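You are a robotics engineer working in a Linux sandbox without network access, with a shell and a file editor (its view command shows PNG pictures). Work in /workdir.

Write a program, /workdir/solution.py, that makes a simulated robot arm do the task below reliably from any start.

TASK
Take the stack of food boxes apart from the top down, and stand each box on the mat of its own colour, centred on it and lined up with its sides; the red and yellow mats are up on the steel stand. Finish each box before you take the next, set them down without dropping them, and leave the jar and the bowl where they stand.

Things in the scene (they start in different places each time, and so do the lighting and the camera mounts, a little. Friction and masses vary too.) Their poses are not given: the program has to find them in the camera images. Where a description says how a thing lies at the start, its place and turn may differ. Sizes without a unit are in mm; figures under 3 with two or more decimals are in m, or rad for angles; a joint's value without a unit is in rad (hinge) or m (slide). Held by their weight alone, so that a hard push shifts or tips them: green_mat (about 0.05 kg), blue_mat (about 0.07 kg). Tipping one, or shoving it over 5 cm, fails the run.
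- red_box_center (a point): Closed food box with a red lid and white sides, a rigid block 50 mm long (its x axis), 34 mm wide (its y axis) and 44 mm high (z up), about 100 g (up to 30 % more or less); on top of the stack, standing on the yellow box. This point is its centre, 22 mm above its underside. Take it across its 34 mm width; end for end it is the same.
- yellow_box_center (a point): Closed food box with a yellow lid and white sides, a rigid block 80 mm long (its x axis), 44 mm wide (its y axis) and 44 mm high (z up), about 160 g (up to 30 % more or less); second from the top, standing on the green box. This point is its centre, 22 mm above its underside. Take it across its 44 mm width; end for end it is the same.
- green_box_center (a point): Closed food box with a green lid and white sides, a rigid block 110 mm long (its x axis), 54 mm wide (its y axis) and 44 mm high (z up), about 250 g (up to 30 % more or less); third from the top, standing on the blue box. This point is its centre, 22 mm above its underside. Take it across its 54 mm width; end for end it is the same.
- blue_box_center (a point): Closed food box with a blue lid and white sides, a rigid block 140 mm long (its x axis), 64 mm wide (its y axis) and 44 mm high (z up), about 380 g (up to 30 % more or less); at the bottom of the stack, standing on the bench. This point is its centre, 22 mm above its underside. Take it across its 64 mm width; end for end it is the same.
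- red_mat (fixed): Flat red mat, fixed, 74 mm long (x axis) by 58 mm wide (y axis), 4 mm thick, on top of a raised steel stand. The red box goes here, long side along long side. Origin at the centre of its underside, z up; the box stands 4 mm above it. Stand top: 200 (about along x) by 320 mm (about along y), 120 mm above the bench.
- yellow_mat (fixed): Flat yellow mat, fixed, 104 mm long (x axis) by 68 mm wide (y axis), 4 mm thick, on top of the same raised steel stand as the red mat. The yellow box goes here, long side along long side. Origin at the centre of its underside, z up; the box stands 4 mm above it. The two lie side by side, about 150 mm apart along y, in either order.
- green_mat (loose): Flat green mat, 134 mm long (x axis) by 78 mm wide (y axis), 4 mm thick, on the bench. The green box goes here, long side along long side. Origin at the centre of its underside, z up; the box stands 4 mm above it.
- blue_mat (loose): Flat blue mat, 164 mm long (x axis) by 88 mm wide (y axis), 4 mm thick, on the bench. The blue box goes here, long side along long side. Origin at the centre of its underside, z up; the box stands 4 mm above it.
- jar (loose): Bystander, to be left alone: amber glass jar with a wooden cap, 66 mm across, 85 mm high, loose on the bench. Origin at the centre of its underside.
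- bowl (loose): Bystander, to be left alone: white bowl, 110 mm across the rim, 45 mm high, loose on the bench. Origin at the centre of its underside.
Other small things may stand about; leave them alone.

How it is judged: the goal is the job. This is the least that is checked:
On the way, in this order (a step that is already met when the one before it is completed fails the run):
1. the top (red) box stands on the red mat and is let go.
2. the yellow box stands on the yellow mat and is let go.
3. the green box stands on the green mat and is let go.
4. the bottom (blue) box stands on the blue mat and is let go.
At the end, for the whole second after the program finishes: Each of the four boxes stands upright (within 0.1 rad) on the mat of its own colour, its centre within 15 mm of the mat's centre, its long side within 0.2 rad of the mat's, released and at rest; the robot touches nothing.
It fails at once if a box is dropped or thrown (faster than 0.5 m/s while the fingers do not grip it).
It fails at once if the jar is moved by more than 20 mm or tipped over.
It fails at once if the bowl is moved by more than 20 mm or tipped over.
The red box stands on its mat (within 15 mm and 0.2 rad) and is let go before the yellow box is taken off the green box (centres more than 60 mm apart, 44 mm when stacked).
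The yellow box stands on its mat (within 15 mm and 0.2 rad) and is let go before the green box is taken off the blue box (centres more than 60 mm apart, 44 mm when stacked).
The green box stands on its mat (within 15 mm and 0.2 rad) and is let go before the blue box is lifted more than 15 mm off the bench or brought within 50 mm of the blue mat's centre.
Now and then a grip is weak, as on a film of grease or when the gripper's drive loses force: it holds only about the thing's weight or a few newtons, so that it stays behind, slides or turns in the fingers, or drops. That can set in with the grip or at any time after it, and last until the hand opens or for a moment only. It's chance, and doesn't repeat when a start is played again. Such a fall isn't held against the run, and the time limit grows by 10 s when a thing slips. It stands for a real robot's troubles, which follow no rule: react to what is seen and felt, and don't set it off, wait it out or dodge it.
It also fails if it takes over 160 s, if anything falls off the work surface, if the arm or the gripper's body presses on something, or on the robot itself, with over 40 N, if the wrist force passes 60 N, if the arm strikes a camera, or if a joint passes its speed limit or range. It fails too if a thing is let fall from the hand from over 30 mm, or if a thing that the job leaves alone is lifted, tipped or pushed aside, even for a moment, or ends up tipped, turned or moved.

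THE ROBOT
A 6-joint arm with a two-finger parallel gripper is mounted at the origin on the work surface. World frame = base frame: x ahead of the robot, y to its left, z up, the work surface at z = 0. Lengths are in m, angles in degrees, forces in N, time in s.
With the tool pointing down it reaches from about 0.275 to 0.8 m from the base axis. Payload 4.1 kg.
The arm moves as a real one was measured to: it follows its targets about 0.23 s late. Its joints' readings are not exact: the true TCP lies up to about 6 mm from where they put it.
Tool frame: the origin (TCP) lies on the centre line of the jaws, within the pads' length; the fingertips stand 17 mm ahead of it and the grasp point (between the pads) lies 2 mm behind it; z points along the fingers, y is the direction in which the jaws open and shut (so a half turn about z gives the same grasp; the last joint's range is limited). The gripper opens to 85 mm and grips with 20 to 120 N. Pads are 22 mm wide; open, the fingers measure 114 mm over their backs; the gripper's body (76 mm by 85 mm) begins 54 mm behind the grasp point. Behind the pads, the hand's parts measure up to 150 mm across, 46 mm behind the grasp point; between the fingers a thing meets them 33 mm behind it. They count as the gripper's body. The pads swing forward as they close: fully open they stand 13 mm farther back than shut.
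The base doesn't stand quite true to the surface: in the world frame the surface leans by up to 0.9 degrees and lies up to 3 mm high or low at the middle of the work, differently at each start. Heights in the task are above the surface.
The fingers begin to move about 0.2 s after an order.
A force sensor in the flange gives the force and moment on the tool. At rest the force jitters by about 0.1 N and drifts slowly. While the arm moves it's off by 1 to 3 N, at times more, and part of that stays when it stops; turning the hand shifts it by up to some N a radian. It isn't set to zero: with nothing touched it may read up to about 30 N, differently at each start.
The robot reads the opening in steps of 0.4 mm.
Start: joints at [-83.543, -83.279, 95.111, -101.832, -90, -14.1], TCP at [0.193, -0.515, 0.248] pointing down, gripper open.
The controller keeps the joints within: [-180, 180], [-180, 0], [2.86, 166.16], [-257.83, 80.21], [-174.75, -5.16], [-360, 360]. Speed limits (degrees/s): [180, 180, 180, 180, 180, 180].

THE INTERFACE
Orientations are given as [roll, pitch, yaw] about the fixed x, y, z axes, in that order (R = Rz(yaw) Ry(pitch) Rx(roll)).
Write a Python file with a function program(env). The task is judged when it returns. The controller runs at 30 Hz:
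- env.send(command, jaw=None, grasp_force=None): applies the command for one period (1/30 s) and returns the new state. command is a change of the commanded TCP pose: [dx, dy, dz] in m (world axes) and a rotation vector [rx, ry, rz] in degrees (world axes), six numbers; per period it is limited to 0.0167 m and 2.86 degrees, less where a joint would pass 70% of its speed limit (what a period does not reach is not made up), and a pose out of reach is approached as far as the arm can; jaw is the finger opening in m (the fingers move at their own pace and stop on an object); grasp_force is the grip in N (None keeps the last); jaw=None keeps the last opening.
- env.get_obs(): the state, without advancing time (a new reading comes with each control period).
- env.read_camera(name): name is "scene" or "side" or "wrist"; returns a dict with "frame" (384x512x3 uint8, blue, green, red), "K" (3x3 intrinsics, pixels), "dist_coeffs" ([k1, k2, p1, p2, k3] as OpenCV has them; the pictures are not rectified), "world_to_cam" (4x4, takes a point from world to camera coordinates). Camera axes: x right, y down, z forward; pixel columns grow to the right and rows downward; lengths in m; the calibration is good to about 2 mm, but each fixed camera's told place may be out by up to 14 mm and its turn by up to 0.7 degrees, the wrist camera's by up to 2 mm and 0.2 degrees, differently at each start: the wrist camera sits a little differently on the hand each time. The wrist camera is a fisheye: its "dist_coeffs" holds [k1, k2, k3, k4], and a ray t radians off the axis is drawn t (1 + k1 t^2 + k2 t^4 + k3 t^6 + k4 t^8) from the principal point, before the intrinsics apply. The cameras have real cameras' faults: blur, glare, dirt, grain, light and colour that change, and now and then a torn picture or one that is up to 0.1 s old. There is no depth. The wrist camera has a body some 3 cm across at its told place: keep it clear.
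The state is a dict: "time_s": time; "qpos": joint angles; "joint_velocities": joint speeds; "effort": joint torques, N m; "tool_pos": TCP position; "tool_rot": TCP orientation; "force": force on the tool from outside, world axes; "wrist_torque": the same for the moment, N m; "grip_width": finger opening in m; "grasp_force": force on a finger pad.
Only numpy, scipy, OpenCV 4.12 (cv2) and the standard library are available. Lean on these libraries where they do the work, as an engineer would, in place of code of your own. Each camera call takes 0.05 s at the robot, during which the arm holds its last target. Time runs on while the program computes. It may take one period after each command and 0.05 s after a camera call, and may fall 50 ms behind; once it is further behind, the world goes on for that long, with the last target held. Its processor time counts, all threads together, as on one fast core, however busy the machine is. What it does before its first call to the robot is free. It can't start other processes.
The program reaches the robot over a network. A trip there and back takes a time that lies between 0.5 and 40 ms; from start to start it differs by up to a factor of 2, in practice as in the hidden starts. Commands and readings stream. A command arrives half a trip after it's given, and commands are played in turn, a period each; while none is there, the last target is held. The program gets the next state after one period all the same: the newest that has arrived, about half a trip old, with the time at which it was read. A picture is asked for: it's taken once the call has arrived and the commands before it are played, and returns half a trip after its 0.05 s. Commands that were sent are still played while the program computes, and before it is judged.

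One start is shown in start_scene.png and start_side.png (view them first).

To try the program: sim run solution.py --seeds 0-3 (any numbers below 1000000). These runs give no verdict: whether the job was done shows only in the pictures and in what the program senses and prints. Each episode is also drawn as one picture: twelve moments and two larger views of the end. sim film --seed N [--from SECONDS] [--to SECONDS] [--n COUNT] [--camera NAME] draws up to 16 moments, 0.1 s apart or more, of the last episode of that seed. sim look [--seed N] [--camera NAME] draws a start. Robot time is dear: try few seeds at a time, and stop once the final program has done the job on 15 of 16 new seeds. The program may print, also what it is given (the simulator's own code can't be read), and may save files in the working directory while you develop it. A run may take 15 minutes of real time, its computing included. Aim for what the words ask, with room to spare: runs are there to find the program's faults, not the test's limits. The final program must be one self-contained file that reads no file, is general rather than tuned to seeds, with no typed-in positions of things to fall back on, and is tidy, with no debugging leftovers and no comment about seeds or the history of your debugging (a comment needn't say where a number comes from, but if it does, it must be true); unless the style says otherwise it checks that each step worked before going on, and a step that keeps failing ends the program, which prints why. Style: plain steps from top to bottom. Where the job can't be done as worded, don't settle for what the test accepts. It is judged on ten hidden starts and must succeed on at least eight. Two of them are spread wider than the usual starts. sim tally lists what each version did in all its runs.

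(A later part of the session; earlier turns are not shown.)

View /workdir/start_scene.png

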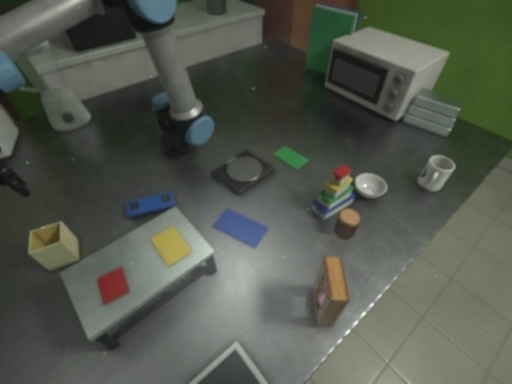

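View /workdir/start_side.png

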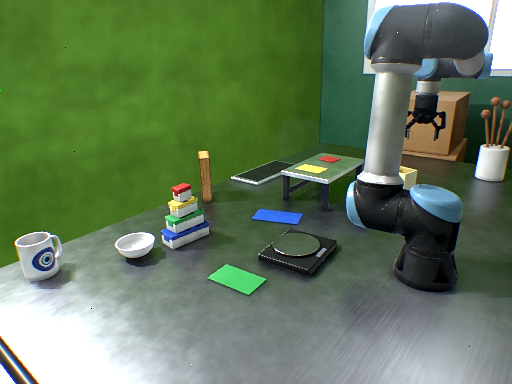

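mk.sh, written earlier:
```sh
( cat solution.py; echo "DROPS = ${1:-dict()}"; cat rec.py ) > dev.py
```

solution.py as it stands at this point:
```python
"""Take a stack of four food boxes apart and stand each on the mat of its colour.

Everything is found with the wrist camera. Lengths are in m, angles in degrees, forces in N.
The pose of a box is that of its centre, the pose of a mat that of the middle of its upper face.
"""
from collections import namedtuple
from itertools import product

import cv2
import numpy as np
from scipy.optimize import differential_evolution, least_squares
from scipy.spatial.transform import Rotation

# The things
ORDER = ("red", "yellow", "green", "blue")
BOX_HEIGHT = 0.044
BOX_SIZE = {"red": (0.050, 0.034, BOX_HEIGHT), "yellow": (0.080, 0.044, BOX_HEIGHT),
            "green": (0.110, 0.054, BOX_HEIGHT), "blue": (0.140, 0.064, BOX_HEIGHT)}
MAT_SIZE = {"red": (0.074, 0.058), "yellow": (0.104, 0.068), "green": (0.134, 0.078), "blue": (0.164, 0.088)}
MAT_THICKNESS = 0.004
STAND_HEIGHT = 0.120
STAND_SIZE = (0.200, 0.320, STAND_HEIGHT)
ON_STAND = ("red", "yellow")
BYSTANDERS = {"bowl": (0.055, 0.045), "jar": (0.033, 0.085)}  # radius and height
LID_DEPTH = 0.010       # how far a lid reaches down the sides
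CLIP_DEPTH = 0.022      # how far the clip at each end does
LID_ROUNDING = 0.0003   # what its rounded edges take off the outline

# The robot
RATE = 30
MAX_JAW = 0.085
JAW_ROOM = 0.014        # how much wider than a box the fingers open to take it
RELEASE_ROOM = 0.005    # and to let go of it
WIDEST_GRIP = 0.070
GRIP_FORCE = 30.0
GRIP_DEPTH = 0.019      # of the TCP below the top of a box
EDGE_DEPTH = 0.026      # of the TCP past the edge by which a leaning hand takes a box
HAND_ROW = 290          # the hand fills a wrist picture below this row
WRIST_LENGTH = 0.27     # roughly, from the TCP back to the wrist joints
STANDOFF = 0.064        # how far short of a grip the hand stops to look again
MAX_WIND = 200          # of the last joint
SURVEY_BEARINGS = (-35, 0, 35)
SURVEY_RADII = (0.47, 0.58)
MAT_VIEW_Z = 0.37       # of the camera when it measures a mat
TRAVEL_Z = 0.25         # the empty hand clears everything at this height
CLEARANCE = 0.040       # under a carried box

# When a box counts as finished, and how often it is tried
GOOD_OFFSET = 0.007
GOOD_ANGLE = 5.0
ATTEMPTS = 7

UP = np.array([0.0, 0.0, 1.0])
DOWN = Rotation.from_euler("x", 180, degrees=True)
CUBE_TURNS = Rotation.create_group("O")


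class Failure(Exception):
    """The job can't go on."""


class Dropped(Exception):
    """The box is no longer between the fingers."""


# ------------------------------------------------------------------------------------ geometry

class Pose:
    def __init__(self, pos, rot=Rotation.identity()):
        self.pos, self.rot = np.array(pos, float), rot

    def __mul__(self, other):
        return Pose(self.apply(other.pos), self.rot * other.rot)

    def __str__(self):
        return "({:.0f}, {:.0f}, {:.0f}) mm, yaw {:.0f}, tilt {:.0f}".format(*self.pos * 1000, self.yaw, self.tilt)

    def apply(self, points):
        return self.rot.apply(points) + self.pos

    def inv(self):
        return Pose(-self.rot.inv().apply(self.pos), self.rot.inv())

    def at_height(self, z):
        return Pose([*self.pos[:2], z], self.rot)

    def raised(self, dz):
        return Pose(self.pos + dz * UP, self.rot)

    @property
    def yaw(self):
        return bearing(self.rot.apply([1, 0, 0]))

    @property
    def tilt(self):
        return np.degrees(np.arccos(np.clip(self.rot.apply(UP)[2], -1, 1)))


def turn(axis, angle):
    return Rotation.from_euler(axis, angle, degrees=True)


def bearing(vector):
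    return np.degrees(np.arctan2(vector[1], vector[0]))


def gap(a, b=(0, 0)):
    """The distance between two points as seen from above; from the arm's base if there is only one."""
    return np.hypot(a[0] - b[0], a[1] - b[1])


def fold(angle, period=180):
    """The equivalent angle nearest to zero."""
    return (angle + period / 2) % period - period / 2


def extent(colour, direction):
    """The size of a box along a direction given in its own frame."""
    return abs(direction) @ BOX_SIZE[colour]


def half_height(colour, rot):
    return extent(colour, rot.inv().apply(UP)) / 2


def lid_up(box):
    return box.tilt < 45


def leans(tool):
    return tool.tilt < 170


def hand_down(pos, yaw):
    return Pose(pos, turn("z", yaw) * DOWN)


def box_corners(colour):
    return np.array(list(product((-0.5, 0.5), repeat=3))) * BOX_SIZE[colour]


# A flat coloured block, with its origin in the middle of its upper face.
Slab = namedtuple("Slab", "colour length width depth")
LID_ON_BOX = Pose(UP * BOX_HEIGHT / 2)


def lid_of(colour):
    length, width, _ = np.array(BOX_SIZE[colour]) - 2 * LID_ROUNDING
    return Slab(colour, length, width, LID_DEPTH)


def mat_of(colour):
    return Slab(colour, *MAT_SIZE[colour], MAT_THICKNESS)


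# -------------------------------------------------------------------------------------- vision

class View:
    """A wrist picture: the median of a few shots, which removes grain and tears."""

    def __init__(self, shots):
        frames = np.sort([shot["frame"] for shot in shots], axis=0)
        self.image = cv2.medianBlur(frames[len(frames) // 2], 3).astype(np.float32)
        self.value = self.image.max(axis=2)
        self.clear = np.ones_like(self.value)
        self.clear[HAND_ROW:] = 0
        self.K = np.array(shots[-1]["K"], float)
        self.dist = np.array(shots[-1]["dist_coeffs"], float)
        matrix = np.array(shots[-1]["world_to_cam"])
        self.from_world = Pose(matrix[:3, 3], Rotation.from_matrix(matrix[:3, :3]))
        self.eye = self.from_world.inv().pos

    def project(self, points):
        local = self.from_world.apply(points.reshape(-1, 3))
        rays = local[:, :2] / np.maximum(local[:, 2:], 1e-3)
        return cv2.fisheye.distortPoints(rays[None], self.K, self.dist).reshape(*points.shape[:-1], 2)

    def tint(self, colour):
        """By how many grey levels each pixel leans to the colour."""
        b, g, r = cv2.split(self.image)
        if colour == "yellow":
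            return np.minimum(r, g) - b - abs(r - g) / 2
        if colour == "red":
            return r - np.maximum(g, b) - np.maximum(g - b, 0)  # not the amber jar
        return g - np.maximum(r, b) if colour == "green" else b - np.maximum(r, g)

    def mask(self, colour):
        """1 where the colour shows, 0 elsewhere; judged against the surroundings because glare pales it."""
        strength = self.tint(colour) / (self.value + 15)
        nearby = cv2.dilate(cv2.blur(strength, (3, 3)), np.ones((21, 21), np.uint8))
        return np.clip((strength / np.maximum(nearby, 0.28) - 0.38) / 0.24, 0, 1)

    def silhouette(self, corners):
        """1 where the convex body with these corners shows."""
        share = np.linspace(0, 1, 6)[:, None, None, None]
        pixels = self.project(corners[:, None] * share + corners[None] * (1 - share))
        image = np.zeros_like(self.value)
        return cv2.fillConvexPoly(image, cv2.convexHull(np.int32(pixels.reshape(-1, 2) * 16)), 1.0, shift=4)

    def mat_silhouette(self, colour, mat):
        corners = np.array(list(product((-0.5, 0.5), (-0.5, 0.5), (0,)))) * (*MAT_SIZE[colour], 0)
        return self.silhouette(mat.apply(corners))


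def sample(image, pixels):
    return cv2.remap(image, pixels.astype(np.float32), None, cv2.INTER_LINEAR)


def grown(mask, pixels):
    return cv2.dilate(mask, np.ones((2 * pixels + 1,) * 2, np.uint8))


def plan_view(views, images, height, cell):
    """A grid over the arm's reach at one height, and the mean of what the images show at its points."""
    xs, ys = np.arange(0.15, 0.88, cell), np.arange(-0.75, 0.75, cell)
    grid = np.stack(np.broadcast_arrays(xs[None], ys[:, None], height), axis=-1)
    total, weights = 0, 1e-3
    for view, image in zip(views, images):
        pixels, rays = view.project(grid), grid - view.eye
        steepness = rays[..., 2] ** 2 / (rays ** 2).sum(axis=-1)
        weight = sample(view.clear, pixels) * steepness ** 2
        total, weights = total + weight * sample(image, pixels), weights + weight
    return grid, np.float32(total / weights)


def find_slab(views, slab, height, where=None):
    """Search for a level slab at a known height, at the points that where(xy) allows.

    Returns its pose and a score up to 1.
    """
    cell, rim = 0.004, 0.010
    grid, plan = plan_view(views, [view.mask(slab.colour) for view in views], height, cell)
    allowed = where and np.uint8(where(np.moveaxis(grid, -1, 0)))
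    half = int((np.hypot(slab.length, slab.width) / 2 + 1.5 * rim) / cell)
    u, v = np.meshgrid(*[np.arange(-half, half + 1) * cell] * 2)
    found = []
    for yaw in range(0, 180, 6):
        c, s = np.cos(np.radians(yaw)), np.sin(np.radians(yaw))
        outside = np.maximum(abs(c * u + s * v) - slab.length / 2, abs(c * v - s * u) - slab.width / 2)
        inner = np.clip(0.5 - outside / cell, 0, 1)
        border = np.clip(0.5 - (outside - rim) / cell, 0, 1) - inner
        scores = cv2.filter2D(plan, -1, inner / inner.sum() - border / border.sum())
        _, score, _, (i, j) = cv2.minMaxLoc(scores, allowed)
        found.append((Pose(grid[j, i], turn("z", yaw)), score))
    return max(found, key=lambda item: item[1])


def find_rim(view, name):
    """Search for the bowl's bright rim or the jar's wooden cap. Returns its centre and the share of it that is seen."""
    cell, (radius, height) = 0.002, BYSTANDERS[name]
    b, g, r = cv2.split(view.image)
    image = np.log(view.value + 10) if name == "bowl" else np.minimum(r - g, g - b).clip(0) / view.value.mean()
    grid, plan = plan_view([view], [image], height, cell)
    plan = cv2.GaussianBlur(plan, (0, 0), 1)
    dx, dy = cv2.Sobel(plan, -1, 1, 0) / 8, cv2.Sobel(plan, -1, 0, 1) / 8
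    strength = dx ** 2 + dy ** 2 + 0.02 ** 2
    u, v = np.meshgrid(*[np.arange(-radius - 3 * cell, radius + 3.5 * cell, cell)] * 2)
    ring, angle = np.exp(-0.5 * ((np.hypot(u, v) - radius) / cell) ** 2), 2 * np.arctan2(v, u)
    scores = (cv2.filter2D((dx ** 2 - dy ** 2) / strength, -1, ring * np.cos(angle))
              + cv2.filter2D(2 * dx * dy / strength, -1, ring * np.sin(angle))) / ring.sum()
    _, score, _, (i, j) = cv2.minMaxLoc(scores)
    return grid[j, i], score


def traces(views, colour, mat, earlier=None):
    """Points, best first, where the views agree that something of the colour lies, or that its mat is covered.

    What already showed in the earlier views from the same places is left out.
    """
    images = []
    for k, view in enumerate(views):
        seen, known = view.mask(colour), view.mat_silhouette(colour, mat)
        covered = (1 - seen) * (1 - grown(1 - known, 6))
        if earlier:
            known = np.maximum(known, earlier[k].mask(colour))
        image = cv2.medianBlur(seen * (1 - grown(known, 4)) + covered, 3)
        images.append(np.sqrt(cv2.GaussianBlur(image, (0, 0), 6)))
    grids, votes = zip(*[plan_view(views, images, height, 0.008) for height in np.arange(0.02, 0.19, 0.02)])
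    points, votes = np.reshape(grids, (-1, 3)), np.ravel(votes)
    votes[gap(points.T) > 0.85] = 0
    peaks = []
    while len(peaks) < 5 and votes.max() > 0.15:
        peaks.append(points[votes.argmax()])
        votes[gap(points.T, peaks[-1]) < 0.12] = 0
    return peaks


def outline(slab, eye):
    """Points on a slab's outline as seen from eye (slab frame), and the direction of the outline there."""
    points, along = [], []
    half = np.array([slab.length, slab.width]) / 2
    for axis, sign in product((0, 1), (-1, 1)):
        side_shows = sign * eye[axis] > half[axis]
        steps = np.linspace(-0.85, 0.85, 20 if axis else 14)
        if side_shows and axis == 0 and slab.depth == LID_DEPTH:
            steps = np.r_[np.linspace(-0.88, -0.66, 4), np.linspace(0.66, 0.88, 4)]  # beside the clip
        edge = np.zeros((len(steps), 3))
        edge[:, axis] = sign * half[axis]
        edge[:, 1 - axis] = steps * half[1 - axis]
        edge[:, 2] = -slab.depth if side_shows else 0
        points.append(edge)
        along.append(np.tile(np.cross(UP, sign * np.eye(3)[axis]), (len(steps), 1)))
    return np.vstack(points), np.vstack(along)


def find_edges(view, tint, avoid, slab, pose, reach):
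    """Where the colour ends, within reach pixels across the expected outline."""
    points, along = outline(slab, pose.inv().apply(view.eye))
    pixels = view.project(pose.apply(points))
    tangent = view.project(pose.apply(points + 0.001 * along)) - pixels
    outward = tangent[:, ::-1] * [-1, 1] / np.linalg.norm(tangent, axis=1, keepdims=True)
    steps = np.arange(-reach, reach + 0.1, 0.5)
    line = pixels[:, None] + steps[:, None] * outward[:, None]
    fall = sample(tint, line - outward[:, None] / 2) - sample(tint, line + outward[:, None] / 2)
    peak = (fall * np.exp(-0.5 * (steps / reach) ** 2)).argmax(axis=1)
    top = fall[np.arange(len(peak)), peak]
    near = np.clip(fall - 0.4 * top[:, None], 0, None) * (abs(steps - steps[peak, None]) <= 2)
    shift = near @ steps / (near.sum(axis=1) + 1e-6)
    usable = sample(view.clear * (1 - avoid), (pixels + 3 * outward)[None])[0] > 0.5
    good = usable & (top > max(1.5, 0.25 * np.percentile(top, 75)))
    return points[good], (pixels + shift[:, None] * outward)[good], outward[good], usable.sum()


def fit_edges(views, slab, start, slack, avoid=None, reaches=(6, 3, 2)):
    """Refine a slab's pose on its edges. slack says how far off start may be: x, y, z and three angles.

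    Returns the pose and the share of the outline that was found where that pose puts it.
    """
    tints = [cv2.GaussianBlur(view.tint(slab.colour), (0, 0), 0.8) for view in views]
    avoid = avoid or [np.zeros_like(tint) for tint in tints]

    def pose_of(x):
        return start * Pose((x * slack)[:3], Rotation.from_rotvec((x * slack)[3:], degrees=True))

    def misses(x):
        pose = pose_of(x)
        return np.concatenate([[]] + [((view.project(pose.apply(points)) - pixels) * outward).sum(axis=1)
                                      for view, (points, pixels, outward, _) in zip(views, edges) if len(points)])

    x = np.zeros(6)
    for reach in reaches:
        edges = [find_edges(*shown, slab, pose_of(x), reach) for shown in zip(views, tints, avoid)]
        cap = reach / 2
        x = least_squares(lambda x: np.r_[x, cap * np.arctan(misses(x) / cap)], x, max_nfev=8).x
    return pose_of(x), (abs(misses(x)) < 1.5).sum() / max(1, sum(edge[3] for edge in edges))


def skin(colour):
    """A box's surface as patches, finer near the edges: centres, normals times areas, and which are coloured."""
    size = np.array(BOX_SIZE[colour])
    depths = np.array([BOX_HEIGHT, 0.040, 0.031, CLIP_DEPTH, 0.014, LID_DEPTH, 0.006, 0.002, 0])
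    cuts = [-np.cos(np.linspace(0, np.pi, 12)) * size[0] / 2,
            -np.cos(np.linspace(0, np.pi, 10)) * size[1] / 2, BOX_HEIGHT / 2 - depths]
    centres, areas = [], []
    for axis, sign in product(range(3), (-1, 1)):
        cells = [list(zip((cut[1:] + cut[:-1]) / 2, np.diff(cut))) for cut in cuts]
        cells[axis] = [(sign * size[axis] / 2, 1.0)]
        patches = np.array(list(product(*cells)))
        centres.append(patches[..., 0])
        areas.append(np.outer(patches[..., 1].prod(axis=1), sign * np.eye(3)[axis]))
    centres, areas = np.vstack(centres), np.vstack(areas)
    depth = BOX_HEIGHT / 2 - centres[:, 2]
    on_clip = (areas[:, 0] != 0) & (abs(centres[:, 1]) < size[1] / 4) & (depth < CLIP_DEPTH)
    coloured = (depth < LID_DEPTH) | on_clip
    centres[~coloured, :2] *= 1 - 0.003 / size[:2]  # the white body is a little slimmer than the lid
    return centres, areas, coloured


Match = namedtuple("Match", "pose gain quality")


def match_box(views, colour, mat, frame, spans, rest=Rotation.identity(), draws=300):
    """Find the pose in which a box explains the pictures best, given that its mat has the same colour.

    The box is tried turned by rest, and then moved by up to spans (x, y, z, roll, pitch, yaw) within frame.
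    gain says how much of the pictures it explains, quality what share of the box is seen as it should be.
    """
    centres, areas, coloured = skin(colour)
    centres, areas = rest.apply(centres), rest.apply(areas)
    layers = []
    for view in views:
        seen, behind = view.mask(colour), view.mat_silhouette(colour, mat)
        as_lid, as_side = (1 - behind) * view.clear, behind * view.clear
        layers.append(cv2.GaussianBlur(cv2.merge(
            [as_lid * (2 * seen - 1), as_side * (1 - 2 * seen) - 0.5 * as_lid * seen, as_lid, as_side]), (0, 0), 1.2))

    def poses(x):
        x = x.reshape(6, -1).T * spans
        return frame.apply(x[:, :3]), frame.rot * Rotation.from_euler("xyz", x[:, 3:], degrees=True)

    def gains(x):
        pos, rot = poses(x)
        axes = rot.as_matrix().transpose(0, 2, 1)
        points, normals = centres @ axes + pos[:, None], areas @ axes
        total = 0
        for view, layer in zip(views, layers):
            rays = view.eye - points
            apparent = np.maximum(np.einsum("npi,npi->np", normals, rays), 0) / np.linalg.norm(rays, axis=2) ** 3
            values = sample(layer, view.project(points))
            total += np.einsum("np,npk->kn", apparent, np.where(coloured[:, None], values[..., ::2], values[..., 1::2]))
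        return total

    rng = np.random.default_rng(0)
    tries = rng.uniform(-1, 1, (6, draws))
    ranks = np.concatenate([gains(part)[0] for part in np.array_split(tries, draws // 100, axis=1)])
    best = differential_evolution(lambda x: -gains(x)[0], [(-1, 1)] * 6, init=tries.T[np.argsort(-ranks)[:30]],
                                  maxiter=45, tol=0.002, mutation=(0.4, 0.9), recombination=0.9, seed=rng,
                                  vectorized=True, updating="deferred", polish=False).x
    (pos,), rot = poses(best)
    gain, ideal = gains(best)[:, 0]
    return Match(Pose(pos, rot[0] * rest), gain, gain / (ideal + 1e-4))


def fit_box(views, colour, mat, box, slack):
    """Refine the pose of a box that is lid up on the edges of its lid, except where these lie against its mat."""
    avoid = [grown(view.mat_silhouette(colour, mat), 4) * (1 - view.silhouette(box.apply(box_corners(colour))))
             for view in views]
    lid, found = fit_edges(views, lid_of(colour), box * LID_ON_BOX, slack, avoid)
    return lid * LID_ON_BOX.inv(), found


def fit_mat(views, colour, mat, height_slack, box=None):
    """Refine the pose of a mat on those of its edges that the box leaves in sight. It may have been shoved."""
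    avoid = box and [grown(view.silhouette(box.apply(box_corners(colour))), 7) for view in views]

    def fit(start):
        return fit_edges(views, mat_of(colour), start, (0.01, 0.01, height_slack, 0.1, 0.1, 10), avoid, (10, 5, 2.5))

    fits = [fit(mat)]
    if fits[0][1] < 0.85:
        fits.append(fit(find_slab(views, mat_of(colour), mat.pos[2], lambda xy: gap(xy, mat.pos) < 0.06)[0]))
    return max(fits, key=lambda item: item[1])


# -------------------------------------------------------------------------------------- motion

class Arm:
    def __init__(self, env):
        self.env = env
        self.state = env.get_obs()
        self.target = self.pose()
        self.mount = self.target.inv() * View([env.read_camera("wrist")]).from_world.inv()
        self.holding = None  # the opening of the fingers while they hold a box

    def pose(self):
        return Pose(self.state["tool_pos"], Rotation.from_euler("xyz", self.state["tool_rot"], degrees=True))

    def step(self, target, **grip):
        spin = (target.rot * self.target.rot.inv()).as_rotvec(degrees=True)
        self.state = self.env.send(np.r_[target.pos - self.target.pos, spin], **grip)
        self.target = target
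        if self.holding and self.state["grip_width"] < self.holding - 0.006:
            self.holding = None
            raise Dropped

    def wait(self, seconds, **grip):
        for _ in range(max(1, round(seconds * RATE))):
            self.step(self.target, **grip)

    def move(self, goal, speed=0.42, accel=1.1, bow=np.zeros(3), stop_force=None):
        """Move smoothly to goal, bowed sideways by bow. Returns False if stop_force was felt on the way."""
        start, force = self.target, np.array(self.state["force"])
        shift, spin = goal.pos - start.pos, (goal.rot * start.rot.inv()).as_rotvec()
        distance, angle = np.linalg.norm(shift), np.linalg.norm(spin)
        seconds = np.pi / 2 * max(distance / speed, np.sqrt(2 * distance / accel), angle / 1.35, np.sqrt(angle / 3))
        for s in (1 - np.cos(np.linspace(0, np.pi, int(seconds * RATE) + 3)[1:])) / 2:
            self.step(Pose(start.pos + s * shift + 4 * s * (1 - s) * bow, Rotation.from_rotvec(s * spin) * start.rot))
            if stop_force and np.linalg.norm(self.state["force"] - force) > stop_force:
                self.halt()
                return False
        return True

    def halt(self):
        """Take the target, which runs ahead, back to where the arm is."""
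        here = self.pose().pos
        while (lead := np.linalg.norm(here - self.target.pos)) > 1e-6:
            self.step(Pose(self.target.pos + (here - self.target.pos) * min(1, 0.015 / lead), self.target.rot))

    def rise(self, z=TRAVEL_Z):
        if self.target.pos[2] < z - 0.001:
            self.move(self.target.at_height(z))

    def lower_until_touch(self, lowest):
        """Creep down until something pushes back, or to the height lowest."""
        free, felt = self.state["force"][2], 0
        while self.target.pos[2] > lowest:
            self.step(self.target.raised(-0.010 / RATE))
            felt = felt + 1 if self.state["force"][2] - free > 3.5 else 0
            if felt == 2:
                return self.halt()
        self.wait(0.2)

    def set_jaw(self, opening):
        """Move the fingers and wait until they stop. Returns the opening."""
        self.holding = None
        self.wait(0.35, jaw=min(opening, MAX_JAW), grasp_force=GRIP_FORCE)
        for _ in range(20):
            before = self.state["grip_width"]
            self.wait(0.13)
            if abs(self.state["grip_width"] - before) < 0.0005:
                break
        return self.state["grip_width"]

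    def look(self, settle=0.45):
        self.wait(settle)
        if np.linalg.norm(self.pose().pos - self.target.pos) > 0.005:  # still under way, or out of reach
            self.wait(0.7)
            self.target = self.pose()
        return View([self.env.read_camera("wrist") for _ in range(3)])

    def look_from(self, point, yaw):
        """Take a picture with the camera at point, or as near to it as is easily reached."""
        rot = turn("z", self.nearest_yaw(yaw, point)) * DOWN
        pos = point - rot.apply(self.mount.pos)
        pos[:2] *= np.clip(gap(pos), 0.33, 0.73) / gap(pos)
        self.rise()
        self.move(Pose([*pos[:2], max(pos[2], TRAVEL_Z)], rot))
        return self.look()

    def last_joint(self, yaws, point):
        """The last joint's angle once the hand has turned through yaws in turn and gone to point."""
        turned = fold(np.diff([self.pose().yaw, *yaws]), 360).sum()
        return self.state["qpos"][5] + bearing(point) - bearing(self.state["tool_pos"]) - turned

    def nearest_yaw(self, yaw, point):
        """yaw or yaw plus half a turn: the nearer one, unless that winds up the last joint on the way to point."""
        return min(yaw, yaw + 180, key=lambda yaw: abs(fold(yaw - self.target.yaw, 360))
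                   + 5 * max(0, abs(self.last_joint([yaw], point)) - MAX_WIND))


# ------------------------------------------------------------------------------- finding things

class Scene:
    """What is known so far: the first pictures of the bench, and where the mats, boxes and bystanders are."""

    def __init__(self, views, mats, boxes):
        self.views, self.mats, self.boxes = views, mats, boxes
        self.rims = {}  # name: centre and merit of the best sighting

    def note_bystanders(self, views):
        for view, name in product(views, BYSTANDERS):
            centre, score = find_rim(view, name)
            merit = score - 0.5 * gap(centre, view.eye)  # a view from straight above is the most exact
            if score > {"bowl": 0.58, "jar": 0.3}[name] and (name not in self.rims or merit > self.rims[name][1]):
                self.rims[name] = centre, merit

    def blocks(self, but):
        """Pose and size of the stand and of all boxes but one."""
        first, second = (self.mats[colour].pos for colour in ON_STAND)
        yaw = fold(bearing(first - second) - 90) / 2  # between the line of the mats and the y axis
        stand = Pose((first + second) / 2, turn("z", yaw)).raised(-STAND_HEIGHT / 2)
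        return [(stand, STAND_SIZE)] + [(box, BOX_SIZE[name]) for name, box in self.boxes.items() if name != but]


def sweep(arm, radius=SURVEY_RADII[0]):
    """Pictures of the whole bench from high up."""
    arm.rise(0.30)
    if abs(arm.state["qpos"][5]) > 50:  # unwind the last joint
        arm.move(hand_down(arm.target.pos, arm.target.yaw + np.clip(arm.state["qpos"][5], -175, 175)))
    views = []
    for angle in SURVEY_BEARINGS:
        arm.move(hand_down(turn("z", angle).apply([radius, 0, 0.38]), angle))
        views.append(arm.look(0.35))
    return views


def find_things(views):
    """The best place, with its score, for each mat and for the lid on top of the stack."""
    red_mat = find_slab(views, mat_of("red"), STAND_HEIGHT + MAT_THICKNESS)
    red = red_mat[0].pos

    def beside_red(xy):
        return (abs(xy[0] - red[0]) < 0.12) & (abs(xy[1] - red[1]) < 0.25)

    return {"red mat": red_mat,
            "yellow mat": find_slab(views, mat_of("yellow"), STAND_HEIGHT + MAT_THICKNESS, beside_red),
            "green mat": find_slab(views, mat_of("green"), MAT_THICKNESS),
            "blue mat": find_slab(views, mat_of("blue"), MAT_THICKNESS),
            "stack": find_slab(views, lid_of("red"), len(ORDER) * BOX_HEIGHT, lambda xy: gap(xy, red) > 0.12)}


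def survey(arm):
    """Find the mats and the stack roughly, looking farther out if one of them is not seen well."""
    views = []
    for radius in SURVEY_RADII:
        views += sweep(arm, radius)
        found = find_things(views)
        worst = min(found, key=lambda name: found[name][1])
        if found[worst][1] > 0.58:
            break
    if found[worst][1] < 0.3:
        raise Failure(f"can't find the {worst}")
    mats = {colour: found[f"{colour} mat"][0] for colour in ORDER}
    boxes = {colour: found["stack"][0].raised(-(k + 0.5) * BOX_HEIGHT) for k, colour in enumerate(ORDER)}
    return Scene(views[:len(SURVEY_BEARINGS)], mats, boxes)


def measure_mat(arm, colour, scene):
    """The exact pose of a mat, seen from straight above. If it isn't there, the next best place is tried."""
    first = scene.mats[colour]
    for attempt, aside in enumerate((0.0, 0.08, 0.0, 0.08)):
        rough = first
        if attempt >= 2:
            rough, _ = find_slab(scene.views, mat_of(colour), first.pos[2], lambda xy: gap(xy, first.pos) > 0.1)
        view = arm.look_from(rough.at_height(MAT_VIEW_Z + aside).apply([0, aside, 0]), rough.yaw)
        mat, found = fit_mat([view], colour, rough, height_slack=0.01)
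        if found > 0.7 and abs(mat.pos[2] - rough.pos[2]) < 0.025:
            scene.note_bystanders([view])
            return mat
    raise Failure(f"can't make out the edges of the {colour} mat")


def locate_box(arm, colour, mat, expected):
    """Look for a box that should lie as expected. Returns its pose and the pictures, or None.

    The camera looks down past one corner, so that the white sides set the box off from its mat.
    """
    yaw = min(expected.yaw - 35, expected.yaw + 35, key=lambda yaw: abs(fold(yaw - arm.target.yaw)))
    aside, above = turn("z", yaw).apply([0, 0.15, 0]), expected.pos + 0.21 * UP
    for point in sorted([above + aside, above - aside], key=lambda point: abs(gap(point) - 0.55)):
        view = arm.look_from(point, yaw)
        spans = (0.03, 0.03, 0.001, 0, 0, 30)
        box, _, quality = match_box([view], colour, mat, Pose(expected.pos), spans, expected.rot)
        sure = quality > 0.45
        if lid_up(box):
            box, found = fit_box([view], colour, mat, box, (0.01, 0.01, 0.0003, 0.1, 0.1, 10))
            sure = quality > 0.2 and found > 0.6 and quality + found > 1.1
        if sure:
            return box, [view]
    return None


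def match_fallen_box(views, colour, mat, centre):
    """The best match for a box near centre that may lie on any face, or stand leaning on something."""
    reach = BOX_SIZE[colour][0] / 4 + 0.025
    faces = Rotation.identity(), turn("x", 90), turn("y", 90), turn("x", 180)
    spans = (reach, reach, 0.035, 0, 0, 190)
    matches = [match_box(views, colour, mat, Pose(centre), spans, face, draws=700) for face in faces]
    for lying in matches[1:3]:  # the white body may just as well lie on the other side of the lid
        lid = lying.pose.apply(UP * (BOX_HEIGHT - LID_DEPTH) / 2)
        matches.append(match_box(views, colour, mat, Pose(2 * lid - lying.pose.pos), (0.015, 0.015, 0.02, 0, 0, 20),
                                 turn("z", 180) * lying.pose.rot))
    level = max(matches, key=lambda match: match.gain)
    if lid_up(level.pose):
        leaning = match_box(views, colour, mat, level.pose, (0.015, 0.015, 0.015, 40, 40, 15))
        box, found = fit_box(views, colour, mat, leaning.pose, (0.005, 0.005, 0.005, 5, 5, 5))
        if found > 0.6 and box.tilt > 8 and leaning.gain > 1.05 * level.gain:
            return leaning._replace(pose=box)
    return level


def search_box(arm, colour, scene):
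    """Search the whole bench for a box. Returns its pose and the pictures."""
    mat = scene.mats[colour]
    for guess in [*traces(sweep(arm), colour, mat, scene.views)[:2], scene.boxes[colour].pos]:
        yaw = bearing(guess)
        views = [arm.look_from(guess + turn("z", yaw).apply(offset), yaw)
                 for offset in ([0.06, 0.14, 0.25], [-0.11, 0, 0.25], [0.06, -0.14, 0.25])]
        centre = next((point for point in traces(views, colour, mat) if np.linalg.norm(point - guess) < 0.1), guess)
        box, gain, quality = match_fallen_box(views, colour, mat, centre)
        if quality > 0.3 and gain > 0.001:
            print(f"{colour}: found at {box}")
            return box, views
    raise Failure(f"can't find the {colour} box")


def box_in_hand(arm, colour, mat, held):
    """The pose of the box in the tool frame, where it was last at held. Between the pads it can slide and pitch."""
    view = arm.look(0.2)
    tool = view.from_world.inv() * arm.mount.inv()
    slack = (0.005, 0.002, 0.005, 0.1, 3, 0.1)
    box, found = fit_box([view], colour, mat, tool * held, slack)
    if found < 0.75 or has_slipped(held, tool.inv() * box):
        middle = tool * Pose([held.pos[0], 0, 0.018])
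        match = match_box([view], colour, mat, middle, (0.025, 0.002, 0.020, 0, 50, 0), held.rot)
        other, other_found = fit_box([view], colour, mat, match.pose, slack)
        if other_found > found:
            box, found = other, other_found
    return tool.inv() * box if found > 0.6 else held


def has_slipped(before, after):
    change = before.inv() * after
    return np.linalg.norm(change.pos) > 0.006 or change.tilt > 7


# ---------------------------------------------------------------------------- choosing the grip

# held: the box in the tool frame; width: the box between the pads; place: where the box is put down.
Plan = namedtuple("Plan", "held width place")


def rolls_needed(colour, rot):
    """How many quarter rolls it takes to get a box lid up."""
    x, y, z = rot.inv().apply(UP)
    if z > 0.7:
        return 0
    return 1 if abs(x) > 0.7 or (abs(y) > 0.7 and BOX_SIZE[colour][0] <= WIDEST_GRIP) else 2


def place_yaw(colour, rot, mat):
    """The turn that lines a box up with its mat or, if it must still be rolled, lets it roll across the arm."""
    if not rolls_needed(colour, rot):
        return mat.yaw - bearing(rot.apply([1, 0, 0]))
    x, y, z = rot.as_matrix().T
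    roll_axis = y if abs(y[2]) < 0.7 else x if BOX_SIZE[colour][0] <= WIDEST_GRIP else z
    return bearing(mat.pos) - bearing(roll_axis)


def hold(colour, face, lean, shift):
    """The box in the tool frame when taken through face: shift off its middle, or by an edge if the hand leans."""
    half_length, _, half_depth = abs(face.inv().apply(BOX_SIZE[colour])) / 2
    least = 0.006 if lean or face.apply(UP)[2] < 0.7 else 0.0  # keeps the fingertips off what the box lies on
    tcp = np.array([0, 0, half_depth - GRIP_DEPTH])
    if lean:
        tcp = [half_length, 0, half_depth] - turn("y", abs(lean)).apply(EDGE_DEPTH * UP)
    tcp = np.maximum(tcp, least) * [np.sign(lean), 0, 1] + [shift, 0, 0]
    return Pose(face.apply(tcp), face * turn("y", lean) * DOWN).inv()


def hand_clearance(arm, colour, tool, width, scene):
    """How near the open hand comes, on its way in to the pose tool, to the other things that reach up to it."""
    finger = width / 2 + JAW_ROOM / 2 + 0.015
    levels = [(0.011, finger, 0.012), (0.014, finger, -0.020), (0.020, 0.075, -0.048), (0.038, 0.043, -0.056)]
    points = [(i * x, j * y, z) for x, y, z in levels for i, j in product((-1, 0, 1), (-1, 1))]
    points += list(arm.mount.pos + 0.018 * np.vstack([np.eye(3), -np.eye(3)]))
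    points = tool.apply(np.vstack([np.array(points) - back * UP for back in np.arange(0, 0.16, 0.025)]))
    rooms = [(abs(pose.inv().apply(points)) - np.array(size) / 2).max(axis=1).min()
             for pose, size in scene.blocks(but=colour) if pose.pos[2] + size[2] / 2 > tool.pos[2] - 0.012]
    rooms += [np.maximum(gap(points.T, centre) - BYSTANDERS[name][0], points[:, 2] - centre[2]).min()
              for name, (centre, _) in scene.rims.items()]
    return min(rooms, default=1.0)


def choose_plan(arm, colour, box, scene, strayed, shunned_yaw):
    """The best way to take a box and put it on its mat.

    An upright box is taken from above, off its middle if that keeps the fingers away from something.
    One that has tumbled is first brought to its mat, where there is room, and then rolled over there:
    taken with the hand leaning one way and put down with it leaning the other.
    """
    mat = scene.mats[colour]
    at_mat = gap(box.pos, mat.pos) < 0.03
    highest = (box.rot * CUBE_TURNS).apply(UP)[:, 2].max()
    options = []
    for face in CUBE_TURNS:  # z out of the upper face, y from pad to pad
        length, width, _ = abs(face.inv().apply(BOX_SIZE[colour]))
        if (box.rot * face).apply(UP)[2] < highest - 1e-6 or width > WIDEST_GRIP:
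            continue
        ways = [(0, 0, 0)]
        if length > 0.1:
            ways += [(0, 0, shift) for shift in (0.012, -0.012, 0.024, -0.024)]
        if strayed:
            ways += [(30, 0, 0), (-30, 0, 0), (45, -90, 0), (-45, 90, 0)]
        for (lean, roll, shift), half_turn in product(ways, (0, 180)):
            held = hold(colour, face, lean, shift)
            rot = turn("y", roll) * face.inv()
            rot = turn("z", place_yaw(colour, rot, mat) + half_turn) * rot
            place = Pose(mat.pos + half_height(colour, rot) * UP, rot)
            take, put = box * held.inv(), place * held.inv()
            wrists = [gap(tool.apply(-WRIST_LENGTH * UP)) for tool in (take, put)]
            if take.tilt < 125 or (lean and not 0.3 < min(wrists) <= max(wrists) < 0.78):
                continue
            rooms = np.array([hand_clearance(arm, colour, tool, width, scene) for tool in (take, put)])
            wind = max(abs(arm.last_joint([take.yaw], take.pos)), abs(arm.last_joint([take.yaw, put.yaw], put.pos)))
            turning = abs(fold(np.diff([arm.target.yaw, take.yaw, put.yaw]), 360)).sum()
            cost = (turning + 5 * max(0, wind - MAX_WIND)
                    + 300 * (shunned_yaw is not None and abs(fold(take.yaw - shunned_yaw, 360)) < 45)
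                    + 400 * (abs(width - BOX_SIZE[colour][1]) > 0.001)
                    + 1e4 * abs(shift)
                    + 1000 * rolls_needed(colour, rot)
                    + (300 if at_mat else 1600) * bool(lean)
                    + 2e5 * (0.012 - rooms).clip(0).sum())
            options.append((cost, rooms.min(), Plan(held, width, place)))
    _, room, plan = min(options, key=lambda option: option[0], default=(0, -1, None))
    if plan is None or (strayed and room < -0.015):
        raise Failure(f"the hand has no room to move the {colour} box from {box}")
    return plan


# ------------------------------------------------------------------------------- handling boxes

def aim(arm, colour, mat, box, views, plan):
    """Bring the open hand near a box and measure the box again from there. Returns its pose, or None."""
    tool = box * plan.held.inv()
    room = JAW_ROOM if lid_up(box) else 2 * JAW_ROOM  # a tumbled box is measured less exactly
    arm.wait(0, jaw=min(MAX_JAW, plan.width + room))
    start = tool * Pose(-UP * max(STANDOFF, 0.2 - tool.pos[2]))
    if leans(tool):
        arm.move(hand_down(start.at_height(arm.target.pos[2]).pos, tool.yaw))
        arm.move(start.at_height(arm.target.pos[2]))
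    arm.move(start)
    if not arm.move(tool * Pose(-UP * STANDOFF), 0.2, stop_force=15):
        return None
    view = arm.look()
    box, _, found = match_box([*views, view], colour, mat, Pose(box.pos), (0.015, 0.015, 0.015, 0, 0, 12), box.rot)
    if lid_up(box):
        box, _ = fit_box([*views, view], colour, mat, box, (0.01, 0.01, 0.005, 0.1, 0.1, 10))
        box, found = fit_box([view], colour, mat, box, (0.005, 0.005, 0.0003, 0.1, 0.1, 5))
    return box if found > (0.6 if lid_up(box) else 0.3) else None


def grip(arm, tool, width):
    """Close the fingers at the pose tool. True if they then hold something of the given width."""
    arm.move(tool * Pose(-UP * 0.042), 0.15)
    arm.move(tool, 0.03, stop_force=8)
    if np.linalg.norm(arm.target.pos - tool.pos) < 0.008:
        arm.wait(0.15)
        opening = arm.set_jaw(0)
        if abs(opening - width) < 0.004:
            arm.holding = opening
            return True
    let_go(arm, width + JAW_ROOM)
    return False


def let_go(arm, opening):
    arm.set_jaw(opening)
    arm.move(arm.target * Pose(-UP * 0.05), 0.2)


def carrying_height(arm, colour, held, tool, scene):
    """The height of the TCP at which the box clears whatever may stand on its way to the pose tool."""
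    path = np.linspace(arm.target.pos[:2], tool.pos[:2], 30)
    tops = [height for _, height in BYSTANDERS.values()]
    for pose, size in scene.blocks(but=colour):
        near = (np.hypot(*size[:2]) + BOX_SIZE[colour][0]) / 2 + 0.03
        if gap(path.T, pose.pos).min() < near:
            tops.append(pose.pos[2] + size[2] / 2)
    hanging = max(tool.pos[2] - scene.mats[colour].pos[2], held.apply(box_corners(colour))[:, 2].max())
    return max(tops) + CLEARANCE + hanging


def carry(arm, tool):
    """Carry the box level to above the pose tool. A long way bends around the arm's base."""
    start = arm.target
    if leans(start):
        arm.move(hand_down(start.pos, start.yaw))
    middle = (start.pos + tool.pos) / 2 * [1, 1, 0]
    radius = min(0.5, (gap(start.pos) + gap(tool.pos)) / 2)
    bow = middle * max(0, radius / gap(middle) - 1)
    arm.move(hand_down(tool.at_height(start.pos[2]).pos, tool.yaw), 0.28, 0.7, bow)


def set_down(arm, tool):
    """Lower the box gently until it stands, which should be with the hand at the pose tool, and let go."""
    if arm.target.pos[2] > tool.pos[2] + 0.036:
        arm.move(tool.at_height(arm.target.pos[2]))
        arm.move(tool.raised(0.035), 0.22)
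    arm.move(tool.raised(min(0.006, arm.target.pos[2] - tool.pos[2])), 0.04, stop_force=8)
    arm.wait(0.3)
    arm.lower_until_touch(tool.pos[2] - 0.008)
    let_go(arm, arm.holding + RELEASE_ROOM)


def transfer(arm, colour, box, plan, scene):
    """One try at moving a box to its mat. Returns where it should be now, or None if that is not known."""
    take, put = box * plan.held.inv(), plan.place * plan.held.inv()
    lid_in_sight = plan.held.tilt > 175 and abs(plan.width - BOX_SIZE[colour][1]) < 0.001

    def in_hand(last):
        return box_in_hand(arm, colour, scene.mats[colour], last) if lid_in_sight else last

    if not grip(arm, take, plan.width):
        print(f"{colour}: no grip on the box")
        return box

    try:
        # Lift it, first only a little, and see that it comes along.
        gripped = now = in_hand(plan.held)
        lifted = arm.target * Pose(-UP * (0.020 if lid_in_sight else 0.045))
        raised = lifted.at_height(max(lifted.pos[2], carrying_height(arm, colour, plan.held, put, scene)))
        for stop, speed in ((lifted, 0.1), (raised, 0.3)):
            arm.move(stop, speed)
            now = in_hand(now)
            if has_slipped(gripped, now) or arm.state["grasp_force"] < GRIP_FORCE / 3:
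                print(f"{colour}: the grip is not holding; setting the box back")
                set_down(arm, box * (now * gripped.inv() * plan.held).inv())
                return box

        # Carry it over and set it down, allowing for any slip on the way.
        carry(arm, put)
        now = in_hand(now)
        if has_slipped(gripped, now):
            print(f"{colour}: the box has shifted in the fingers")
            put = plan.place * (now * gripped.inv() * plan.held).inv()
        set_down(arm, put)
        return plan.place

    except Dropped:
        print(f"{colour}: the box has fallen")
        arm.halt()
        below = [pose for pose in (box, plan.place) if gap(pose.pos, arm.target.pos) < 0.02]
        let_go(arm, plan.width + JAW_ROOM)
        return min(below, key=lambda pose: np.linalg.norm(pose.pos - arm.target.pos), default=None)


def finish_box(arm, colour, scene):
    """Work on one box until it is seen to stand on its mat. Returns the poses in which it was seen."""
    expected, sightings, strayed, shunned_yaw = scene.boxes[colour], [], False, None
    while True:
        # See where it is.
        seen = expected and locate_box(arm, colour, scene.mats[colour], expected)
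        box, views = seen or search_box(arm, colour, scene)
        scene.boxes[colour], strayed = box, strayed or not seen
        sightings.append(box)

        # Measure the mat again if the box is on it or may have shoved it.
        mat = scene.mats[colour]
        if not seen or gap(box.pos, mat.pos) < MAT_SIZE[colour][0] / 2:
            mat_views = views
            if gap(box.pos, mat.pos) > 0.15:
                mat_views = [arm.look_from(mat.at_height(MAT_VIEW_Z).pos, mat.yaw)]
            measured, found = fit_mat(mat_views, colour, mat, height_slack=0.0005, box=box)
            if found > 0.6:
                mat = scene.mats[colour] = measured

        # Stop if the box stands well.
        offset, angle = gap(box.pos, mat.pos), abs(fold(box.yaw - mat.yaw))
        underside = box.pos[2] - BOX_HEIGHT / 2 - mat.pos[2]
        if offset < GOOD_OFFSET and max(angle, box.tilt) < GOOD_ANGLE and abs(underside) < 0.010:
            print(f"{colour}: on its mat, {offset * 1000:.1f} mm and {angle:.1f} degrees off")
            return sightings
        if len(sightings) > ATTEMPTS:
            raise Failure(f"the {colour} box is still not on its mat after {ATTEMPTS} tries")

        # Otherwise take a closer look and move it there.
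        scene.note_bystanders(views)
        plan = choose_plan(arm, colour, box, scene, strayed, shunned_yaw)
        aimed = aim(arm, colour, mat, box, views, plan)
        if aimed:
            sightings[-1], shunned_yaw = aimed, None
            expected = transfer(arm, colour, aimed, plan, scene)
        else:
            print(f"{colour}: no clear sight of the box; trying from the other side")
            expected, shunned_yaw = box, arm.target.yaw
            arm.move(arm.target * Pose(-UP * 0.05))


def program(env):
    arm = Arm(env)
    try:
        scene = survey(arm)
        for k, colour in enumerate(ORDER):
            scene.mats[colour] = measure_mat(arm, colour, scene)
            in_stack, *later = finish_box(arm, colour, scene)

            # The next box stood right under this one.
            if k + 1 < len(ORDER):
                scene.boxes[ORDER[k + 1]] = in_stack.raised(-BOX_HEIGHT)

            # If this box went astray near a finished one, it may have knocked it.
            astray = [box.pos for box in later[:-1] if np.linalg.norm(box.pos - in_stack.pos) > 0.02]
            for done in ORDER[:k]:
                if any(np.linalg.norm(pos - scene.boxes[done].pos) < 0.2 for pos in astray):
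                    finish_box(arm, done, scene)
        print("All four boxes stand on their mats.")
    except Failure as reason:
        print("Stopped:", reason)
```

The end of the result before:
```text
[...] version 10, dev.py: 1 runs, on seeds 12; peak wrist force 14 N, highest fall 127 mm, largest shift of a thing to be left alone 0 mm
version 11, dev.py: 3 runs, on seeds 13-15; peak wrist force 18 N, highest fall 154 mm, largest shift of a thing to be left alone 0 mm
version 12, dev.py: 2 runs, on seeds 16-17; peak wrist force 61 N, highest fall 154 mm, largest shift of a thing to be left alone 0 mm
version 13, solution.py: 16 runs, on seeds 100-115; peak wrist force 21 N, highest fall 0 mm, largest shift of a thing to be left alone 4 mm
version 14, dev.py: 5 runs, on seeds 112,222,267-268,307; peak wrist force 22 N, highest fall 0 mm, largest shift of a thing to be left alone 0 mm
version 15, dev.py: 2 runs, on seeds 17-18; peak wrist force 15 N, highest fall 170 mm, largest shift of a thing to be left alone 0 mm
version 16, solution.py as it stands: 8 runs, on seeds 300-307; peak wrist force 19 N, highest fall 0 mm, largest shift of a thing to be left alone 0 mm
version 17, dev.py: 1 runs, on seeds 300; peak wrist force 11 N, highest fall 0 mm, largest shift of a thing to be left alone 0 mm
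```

```bash
cd /workdir && cp dbg.py v4.py && python3 - <<'E'
s=open('dbg.py').read()
a=s.index('def locate_box('); b=s.index('def match_fallen_box(')
s=s[:a]+'''def corner_views(arm, box):
    """Yield pictures of a box from past two opposite corners, where its white sides set it off from its mat."""
    yaw = min(box.yaw - 35, box.yaw + 35, key=lambda yaw: abs(fold(yaw - arm.target.yaw)))
    aside, above = turn("z", yaw).apply([0, 0.15, 0]), box.pos + 0.21 * UP
    for point in sorted([above + aside, above - aside], key=lambda point: abs(gap(point) - 0.55)):
        yield arm.look_from(point, yaw)


def locate_box(arm, colour, mat, expected):
    """Look for a box that should lie about as expected. Returns its pose and the pictures, or None."""
    for view in corner_views(arm, expected):
        box, _, quality = match_box([view], colour, mat, Pose(expected.pos), WIDE_SEARCH, expected.rot)
        sure = quality > 0.45
        if lid_up(box):
            box, found = fit_box([view], colour, mat, box, (0.01, 0.01, 0.0003, 0.1, 0.1, 10))
            sure = quality > 0.2 and found > 0.6 and quality + found > 1.1
        print("  locate", box, round(quality, 2), box.tilt < 45 and round(found, 2)) #DBG
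        if sure:
            return box, [view]
    return None


def stands_well(box, mat):
    underside = box.pos[2] - BOX_HEIGHT / 2 - mat.pos[2]
    return (gap(box.pos, mat.pos) < GOOD_OFFSET and abs(underside) < 0.010
            and max(abs(fold(box.yaw - mat.yaw)), box.tilt) < GOOD_ANGLE)


def report(colour, box, mat):
    offset, angle = gap(box.pos, mat.pos), abs(fold(box.yaw - mat.yaw))
    print(f"{colour}: on its mat, {offset * 1000:.1f} mm and {angle:.1f} degrees off")


def confirm_box(arm, colour, mat):
    """True if a box is seen squarely in the middle of its mat, and no other place fits the picture much better."""
    for view in corner_views(arm, mat.raised(BOX_HEIGHT / 2)):
        measured, found = fit_mat([view], colour, mat, height_slack=0.0005, box=mat.raised(BOX_HEIGHT / 2))
        shown = measured if found > 0.85 else mat
        print("  remat", measured, found) #DBG
        near = match_box([view], colour, shown, shown.raised(BOX_HEIGHT / 2), NARROW_SEARCH, draws=100)
        wide = match_box([view], colour, shown, shown.raised(BOX_HEIGHT / 2), WIDE_SEARCH)
        box, found = fit_box([view], colour, shown, near.pose, (0.005, 0.005, 0.0003, 0.1, 0.1, 5))
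        print("  confirm", box, round(near.quality, 2), round(wide.quality, 2), round(found, 2)) #DBG
        if near.quality > max(0.15, wide.quality - 0.1) and found > 0.6 and stands_well(box, shown):
            report(colour, box, shown)
            return True
    print(f"{colour}: the box doesn't seem to stand well")
    return False


'''+s[b:]
s=s.replace('''ATTEMPTS = 7
''','''ATTEMPTS = 7

# How far a box is searched for around where it should be: x, y, z, roll, pitch, yaw
NARROW_SEARCH = (0.003, 0.003, 0.001, 0, 0, 2)
WIDE_SEARCH = (0.030, 0.030, 0.001, 0, 0, 30)
''')
a=s.index('def finish_box('); b=s.index('        if len(sightings) > ATTEMPTS')
s=s[:a]+'''def finish_box(arm, colour, scene):
    """Work on one box until it is seen to stand on its mat. Returns the other poses in which it was seen."""
    expected, sightings, strayed, shunned_yaw = scene.boxes[colour], [], False, None
    while True:
        # If it was put on its mat, see that it stands well.
        mat = scene.mats[colour]
        if expected and stands_well(expected, mat) and confirm_box(arm, colour, mat):
            scene.boxes[colour] = expected
            return sightings

        # Otherwise see where it is.
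        seen = expected and locate_box(arm, colour, mat, expected)
        box, views = seen or search_box(arm, colour, scene)
        scene.boxes[colour], strayed = box, strayed or not seen

        # Measure a loose mat again if the box may have shoved it.
        if colour not in ON_STAND and (not seen or gap(box.pos, mat.pos) < MAT_SIZE[colour][0] / 2):
            mat_views = views
            if gap(box.pos, mat.pos) > 0.15:
                mat_views = [arm.look_from(mat.at_height(MAT_VIEW_Z).pos, mat.yaw)]
            measured, found = fit_mat(mat_views, colour, mat, height_slack=0.0005, box=box)
            print("  remat", measured, found) #DBG
            if found > (0.85 if seen else 0.6):
                mat = scene.mats[colour] = measured

        if stands_well(box, mat):
            report(colour, box, mat)
            return sightings
        sightings.append(box)
'''+s[b:]
s=s.replace("# Otherwise take a closer look and move it there.","# Take a closer look and move it to its mat.")
s=s.replace("for box in later[:-1] if","for box in later if")
open('dbg.py','w').write(s)
E
sh mk.sh; awk 'length>120' solution.py; python3 -m pyflakes solution.py 2>&1 | head; sed -n '/^def finish_box/,$p' solution.py; sim run dev.py --seeds 300-301 2>&1 | grep -v -e '  hand' -e '  plan' -e '  aim' | cut -c1-220
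```

```text
def finish_box(arm, colour, scene):
    """Work on one box until it is seen to stand on its mat. Returns the other poses in which it was seen."""
    expected, sightings, strayed, shunned_yaw = scene.boxes[colour], [], False, None
    while True:
        # If it was put on its mat, see that it stands well.
        mat = scene.mats[colour]
        if expected and stands_well(expected, mat) and confirm_box(arm, colour, mat):
            scene.boxes[colour] = expected
            return sightings

        # Otherwise see where it is.
        seen = expected and locate_box(arm, colour, mat, expected)
        box, views = seen or search_box(arm, colour, scene)
        scene.boxes[colour], strayed = box, strayed or not seen

        # Measure a loose mat again if the box may have shoved it.
        if colour not in ON_STAND and (not seen or gap(box.pos, mat.pos) < MAT_SIZE[colour][0] / 2):
            mat_views = views
            if gap(box.pos, mat.pos) > 0.15:
                mat_views = [arm.look_from(mat.at_height(MAT_VIEW_Z).pos, mat.yaw)]
            measured, found = fit_mat(mat_views, colour, mat, height_slack=0.0005, box=box)
            if found > (0.85 if seen else 0.6):
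                mat = scene.mats[colour] = measured

        if stands_well(box, mat):
            report(colour, box, mat)
            return sightings
        sightings.append(box)
        if len(sightings) > ATTEMPTS:
            raise Failure(f"the {colour} box is still not on its mat after {ATTEMPTS} tries")

        # Take a closer look and move it to its mat.
        scene.note_bystanders(views)
        plan = choose_plan(arm, colour, box, scene, strayed, shunned_yaw)
        aimed = aim(arm, colour, mat, box, views, plan)
        if aimed:
            sightings[-1], shunned_yaw = aimed, None
            expected = transfer(arm, colour, aimed, plan, scene)
        else:
            print(f"{colour}: no clear sight of the box; trying from the other side")
            expected, shunned_yaw = box, arm.target.yaw
            arm.move(arm.target * Pose(-UP * 0.05))


def program(env):
    arm = Arm(env)
    try:
        scene = survey(arm)
        for k, colour in enumerate(ORDER):
            scene.mats[colour] = measure_mat(arm, colour, scene)
            in_stack, *later = finish_box(arm, colour, scene)

            # The next box stood right under this one.
            if k + 1 < len(ORDER):
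                scene.boxes[ORDER[k + 1]] = in_stack.raised(-BOX_HEIGHT)

            # If this box went astray near a finished one, it may have knocked it.
            astray = [box.pos for box in later if np.linalg.norm(box.pos - in_stack.pos) > 0.02]
            for done in ORDER[:k]:
                if any(np.linalg.norm(pos - scene.boxes[done].pos) < 0.2 for pos in astray):
                    finish_box(arm, done, scene)
        print("All four boxes stand on their mats.")
    except Failure as reason:
        print("Stopped:", reason)
seed 300: ran (89.59 s, 1.12 s of it while the program computed)
  peaks (forces smoothed over 0.04 s; joint_speed as a share of its limit): {'wrist_N': 18.02, 'joint_speed': 0.45}
  printed:
    {'red mat': ('(502, -446, 124) mm, yaw 6, tilt 0', 0.85), 'yellow mat': ('(522, -290, 124) mm, yaw 174, tilt 0', 0.85), 'green mat': ('(382, 362, 4) mm, yaw 30, tilt 0', 0.85), 'blue mat': ('(550, 274, 4) mm, yaw 18,
      mat (501, -445, 125) mm, yaw 5, tilt 0 1.0
      locate (619, 30, 154) mm, yaw 13, tilt 0 0.8 1.0
    red: the box has shifted in the fingers
      touch -1.1 24.2583
      remat (500, -447, 125) mm, yaw 4, tilt 0 1.0
      confirm (501, -447, 147) mm, yaw 4, tilt 0 0.68 0.67 1.0
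    red: on its mat, 1.0 mm and 0.2 degrees off
      mat (522, -289, 126) mm, yaw 175, tilt 0 1.0
      locate (621, 29, 114) mm, yaw 14, tilt 0 0.84 0.87
      touch 0.5 42.2667
      remat (524, -291, 126) mm, yaw 175, tilt 0 1.0
      confirm (525, -292, 148) mm, yaw 175, tilt 0 0.64 0.65 1.0
    yellow: on its mat, 1.4 mm and 0.2 degrees off
      mat (383, 362, 8) mm, yaw 30, tilt 0 1.0
      locate (629, 28, 68) mm, yaw 23, tilt 0 0.82 1.0
      touch 1.4 63.6667
      remat (383, 363, 8) mm, yaw 30, tilt 0 0.90625
      confirm (385, 362, 31) mm, yaw 30, tilt 0 0.75 0.75 0.79
    green: on its mat, 2.2 mm and 0.4 degrees off
      mat (552, 276, 8) mm, yaw 20, tilt 0 1.0
      locate (623, 30, 28) mm, yaw 18, tilt 0 0.91 1.0
      touch -0.1 84.7167
      remat (550, 276, 8) mm, yaw 20, tilt 0 1.0
      confirm (552, 274, 30) mm, yaw 20, tilt 0 0.41 0.41 1.0
    blue: on its mat, 2.9 mm and 0.1 degrees off
    All four boxes stand on their mats.
    saved r28_25384
seed 301: ran (110.92 s, 1.07 s of it while the program computed)
  peaks (forces smoothed over 0.04 s; joint_speed as a share of its limit): {'wrist_N': 17.79, 'joint_speed': 0.53}
  printed:
    {'red mat': ('(462, -474, 124) mm, yaw 168, tilt 0', 0.85), 'yellow mat': ('(490, -318, 124) mm, yaw 6, tilt 0', 0.83), 'green mat': ('(510, 182, 4) mm, yaw 18, tilt 0', 0.87), 'blue mat': ('(506, -78, 4) mm, yaw 30,
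      mat (459, -474, 125) mm, yaw 168, tilt 0 1.0
      locate (422, 478, 154) mm, yaw 15, tilt 0 0.82 1.0
      touch 2.4 28.2917
      remat (461, -472, 125) mm, yaw 167, tilt 0 1.0
      confirm (458, -472, 146) mm, yaw 167, tilt 0 0.59 0.59 0.91
    red: on its mat, 2.9 mm and 0.3 degrees off
      mat (487, -317, 124) mm, yaw 7, tilt 0 1.0
      locate (417, 476, 115) mm, yaw 18, tilt 0 0.87 1.0
      touch 2.7 50.825
      remat (488, -318, 124) mm, yaw 7, tilt 0 1.0
      confirm (487, -316, 147) mm, yaw 7, tilt 0 0.61 0.62 1.0
    yellow: on its mat, 2.1 mm and 0.0 degrees off
      mat (510, 183, 4) mm, yaw 18, tilt 0 1.0
      locate (418, 474, 71) mm, yaw 21, tilt 0 0.84 1.0
    green: the grip is not holding; setting the box back
      touch -7.2 66.5583
      locate (417, 475, 69) mm, yaw 21, tilt 0 0.85 1.0
      touch 0.8 82.5833
      remat (511, 183, 4) mm, yaw 17, tilt 0 1.0
      confirm (510, 184, 25) mm, yaw 18, tilt 0 0.39 0.39 1.0
    green: on its mat, 1.2 mm and 0.1 degrees off
      mat (502, -81, 4) mm, yaw 30, tilt 0 1.0
      locate (423, 475, 26) mm, yaw 18, tilt 0 0.9 1.0
      touch 1.2 106.025
      remat (502, -81, 4) mm, yaw 29, tilt 0 1.0
      confirm (500, -82, 25) mm, yaw 29, tilt 0 0.46 0.46 1.0
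    blue: on its mat, 1.5 mm and 0.1 degrees off
    All four boxes stand on their mats.
    saved r29_25386
seed 300 drawn, picture: /workdir/pics/film_57_300.png
seed 301 drawn, picture: /workdir/pics/film_57_301.png
2 run
```

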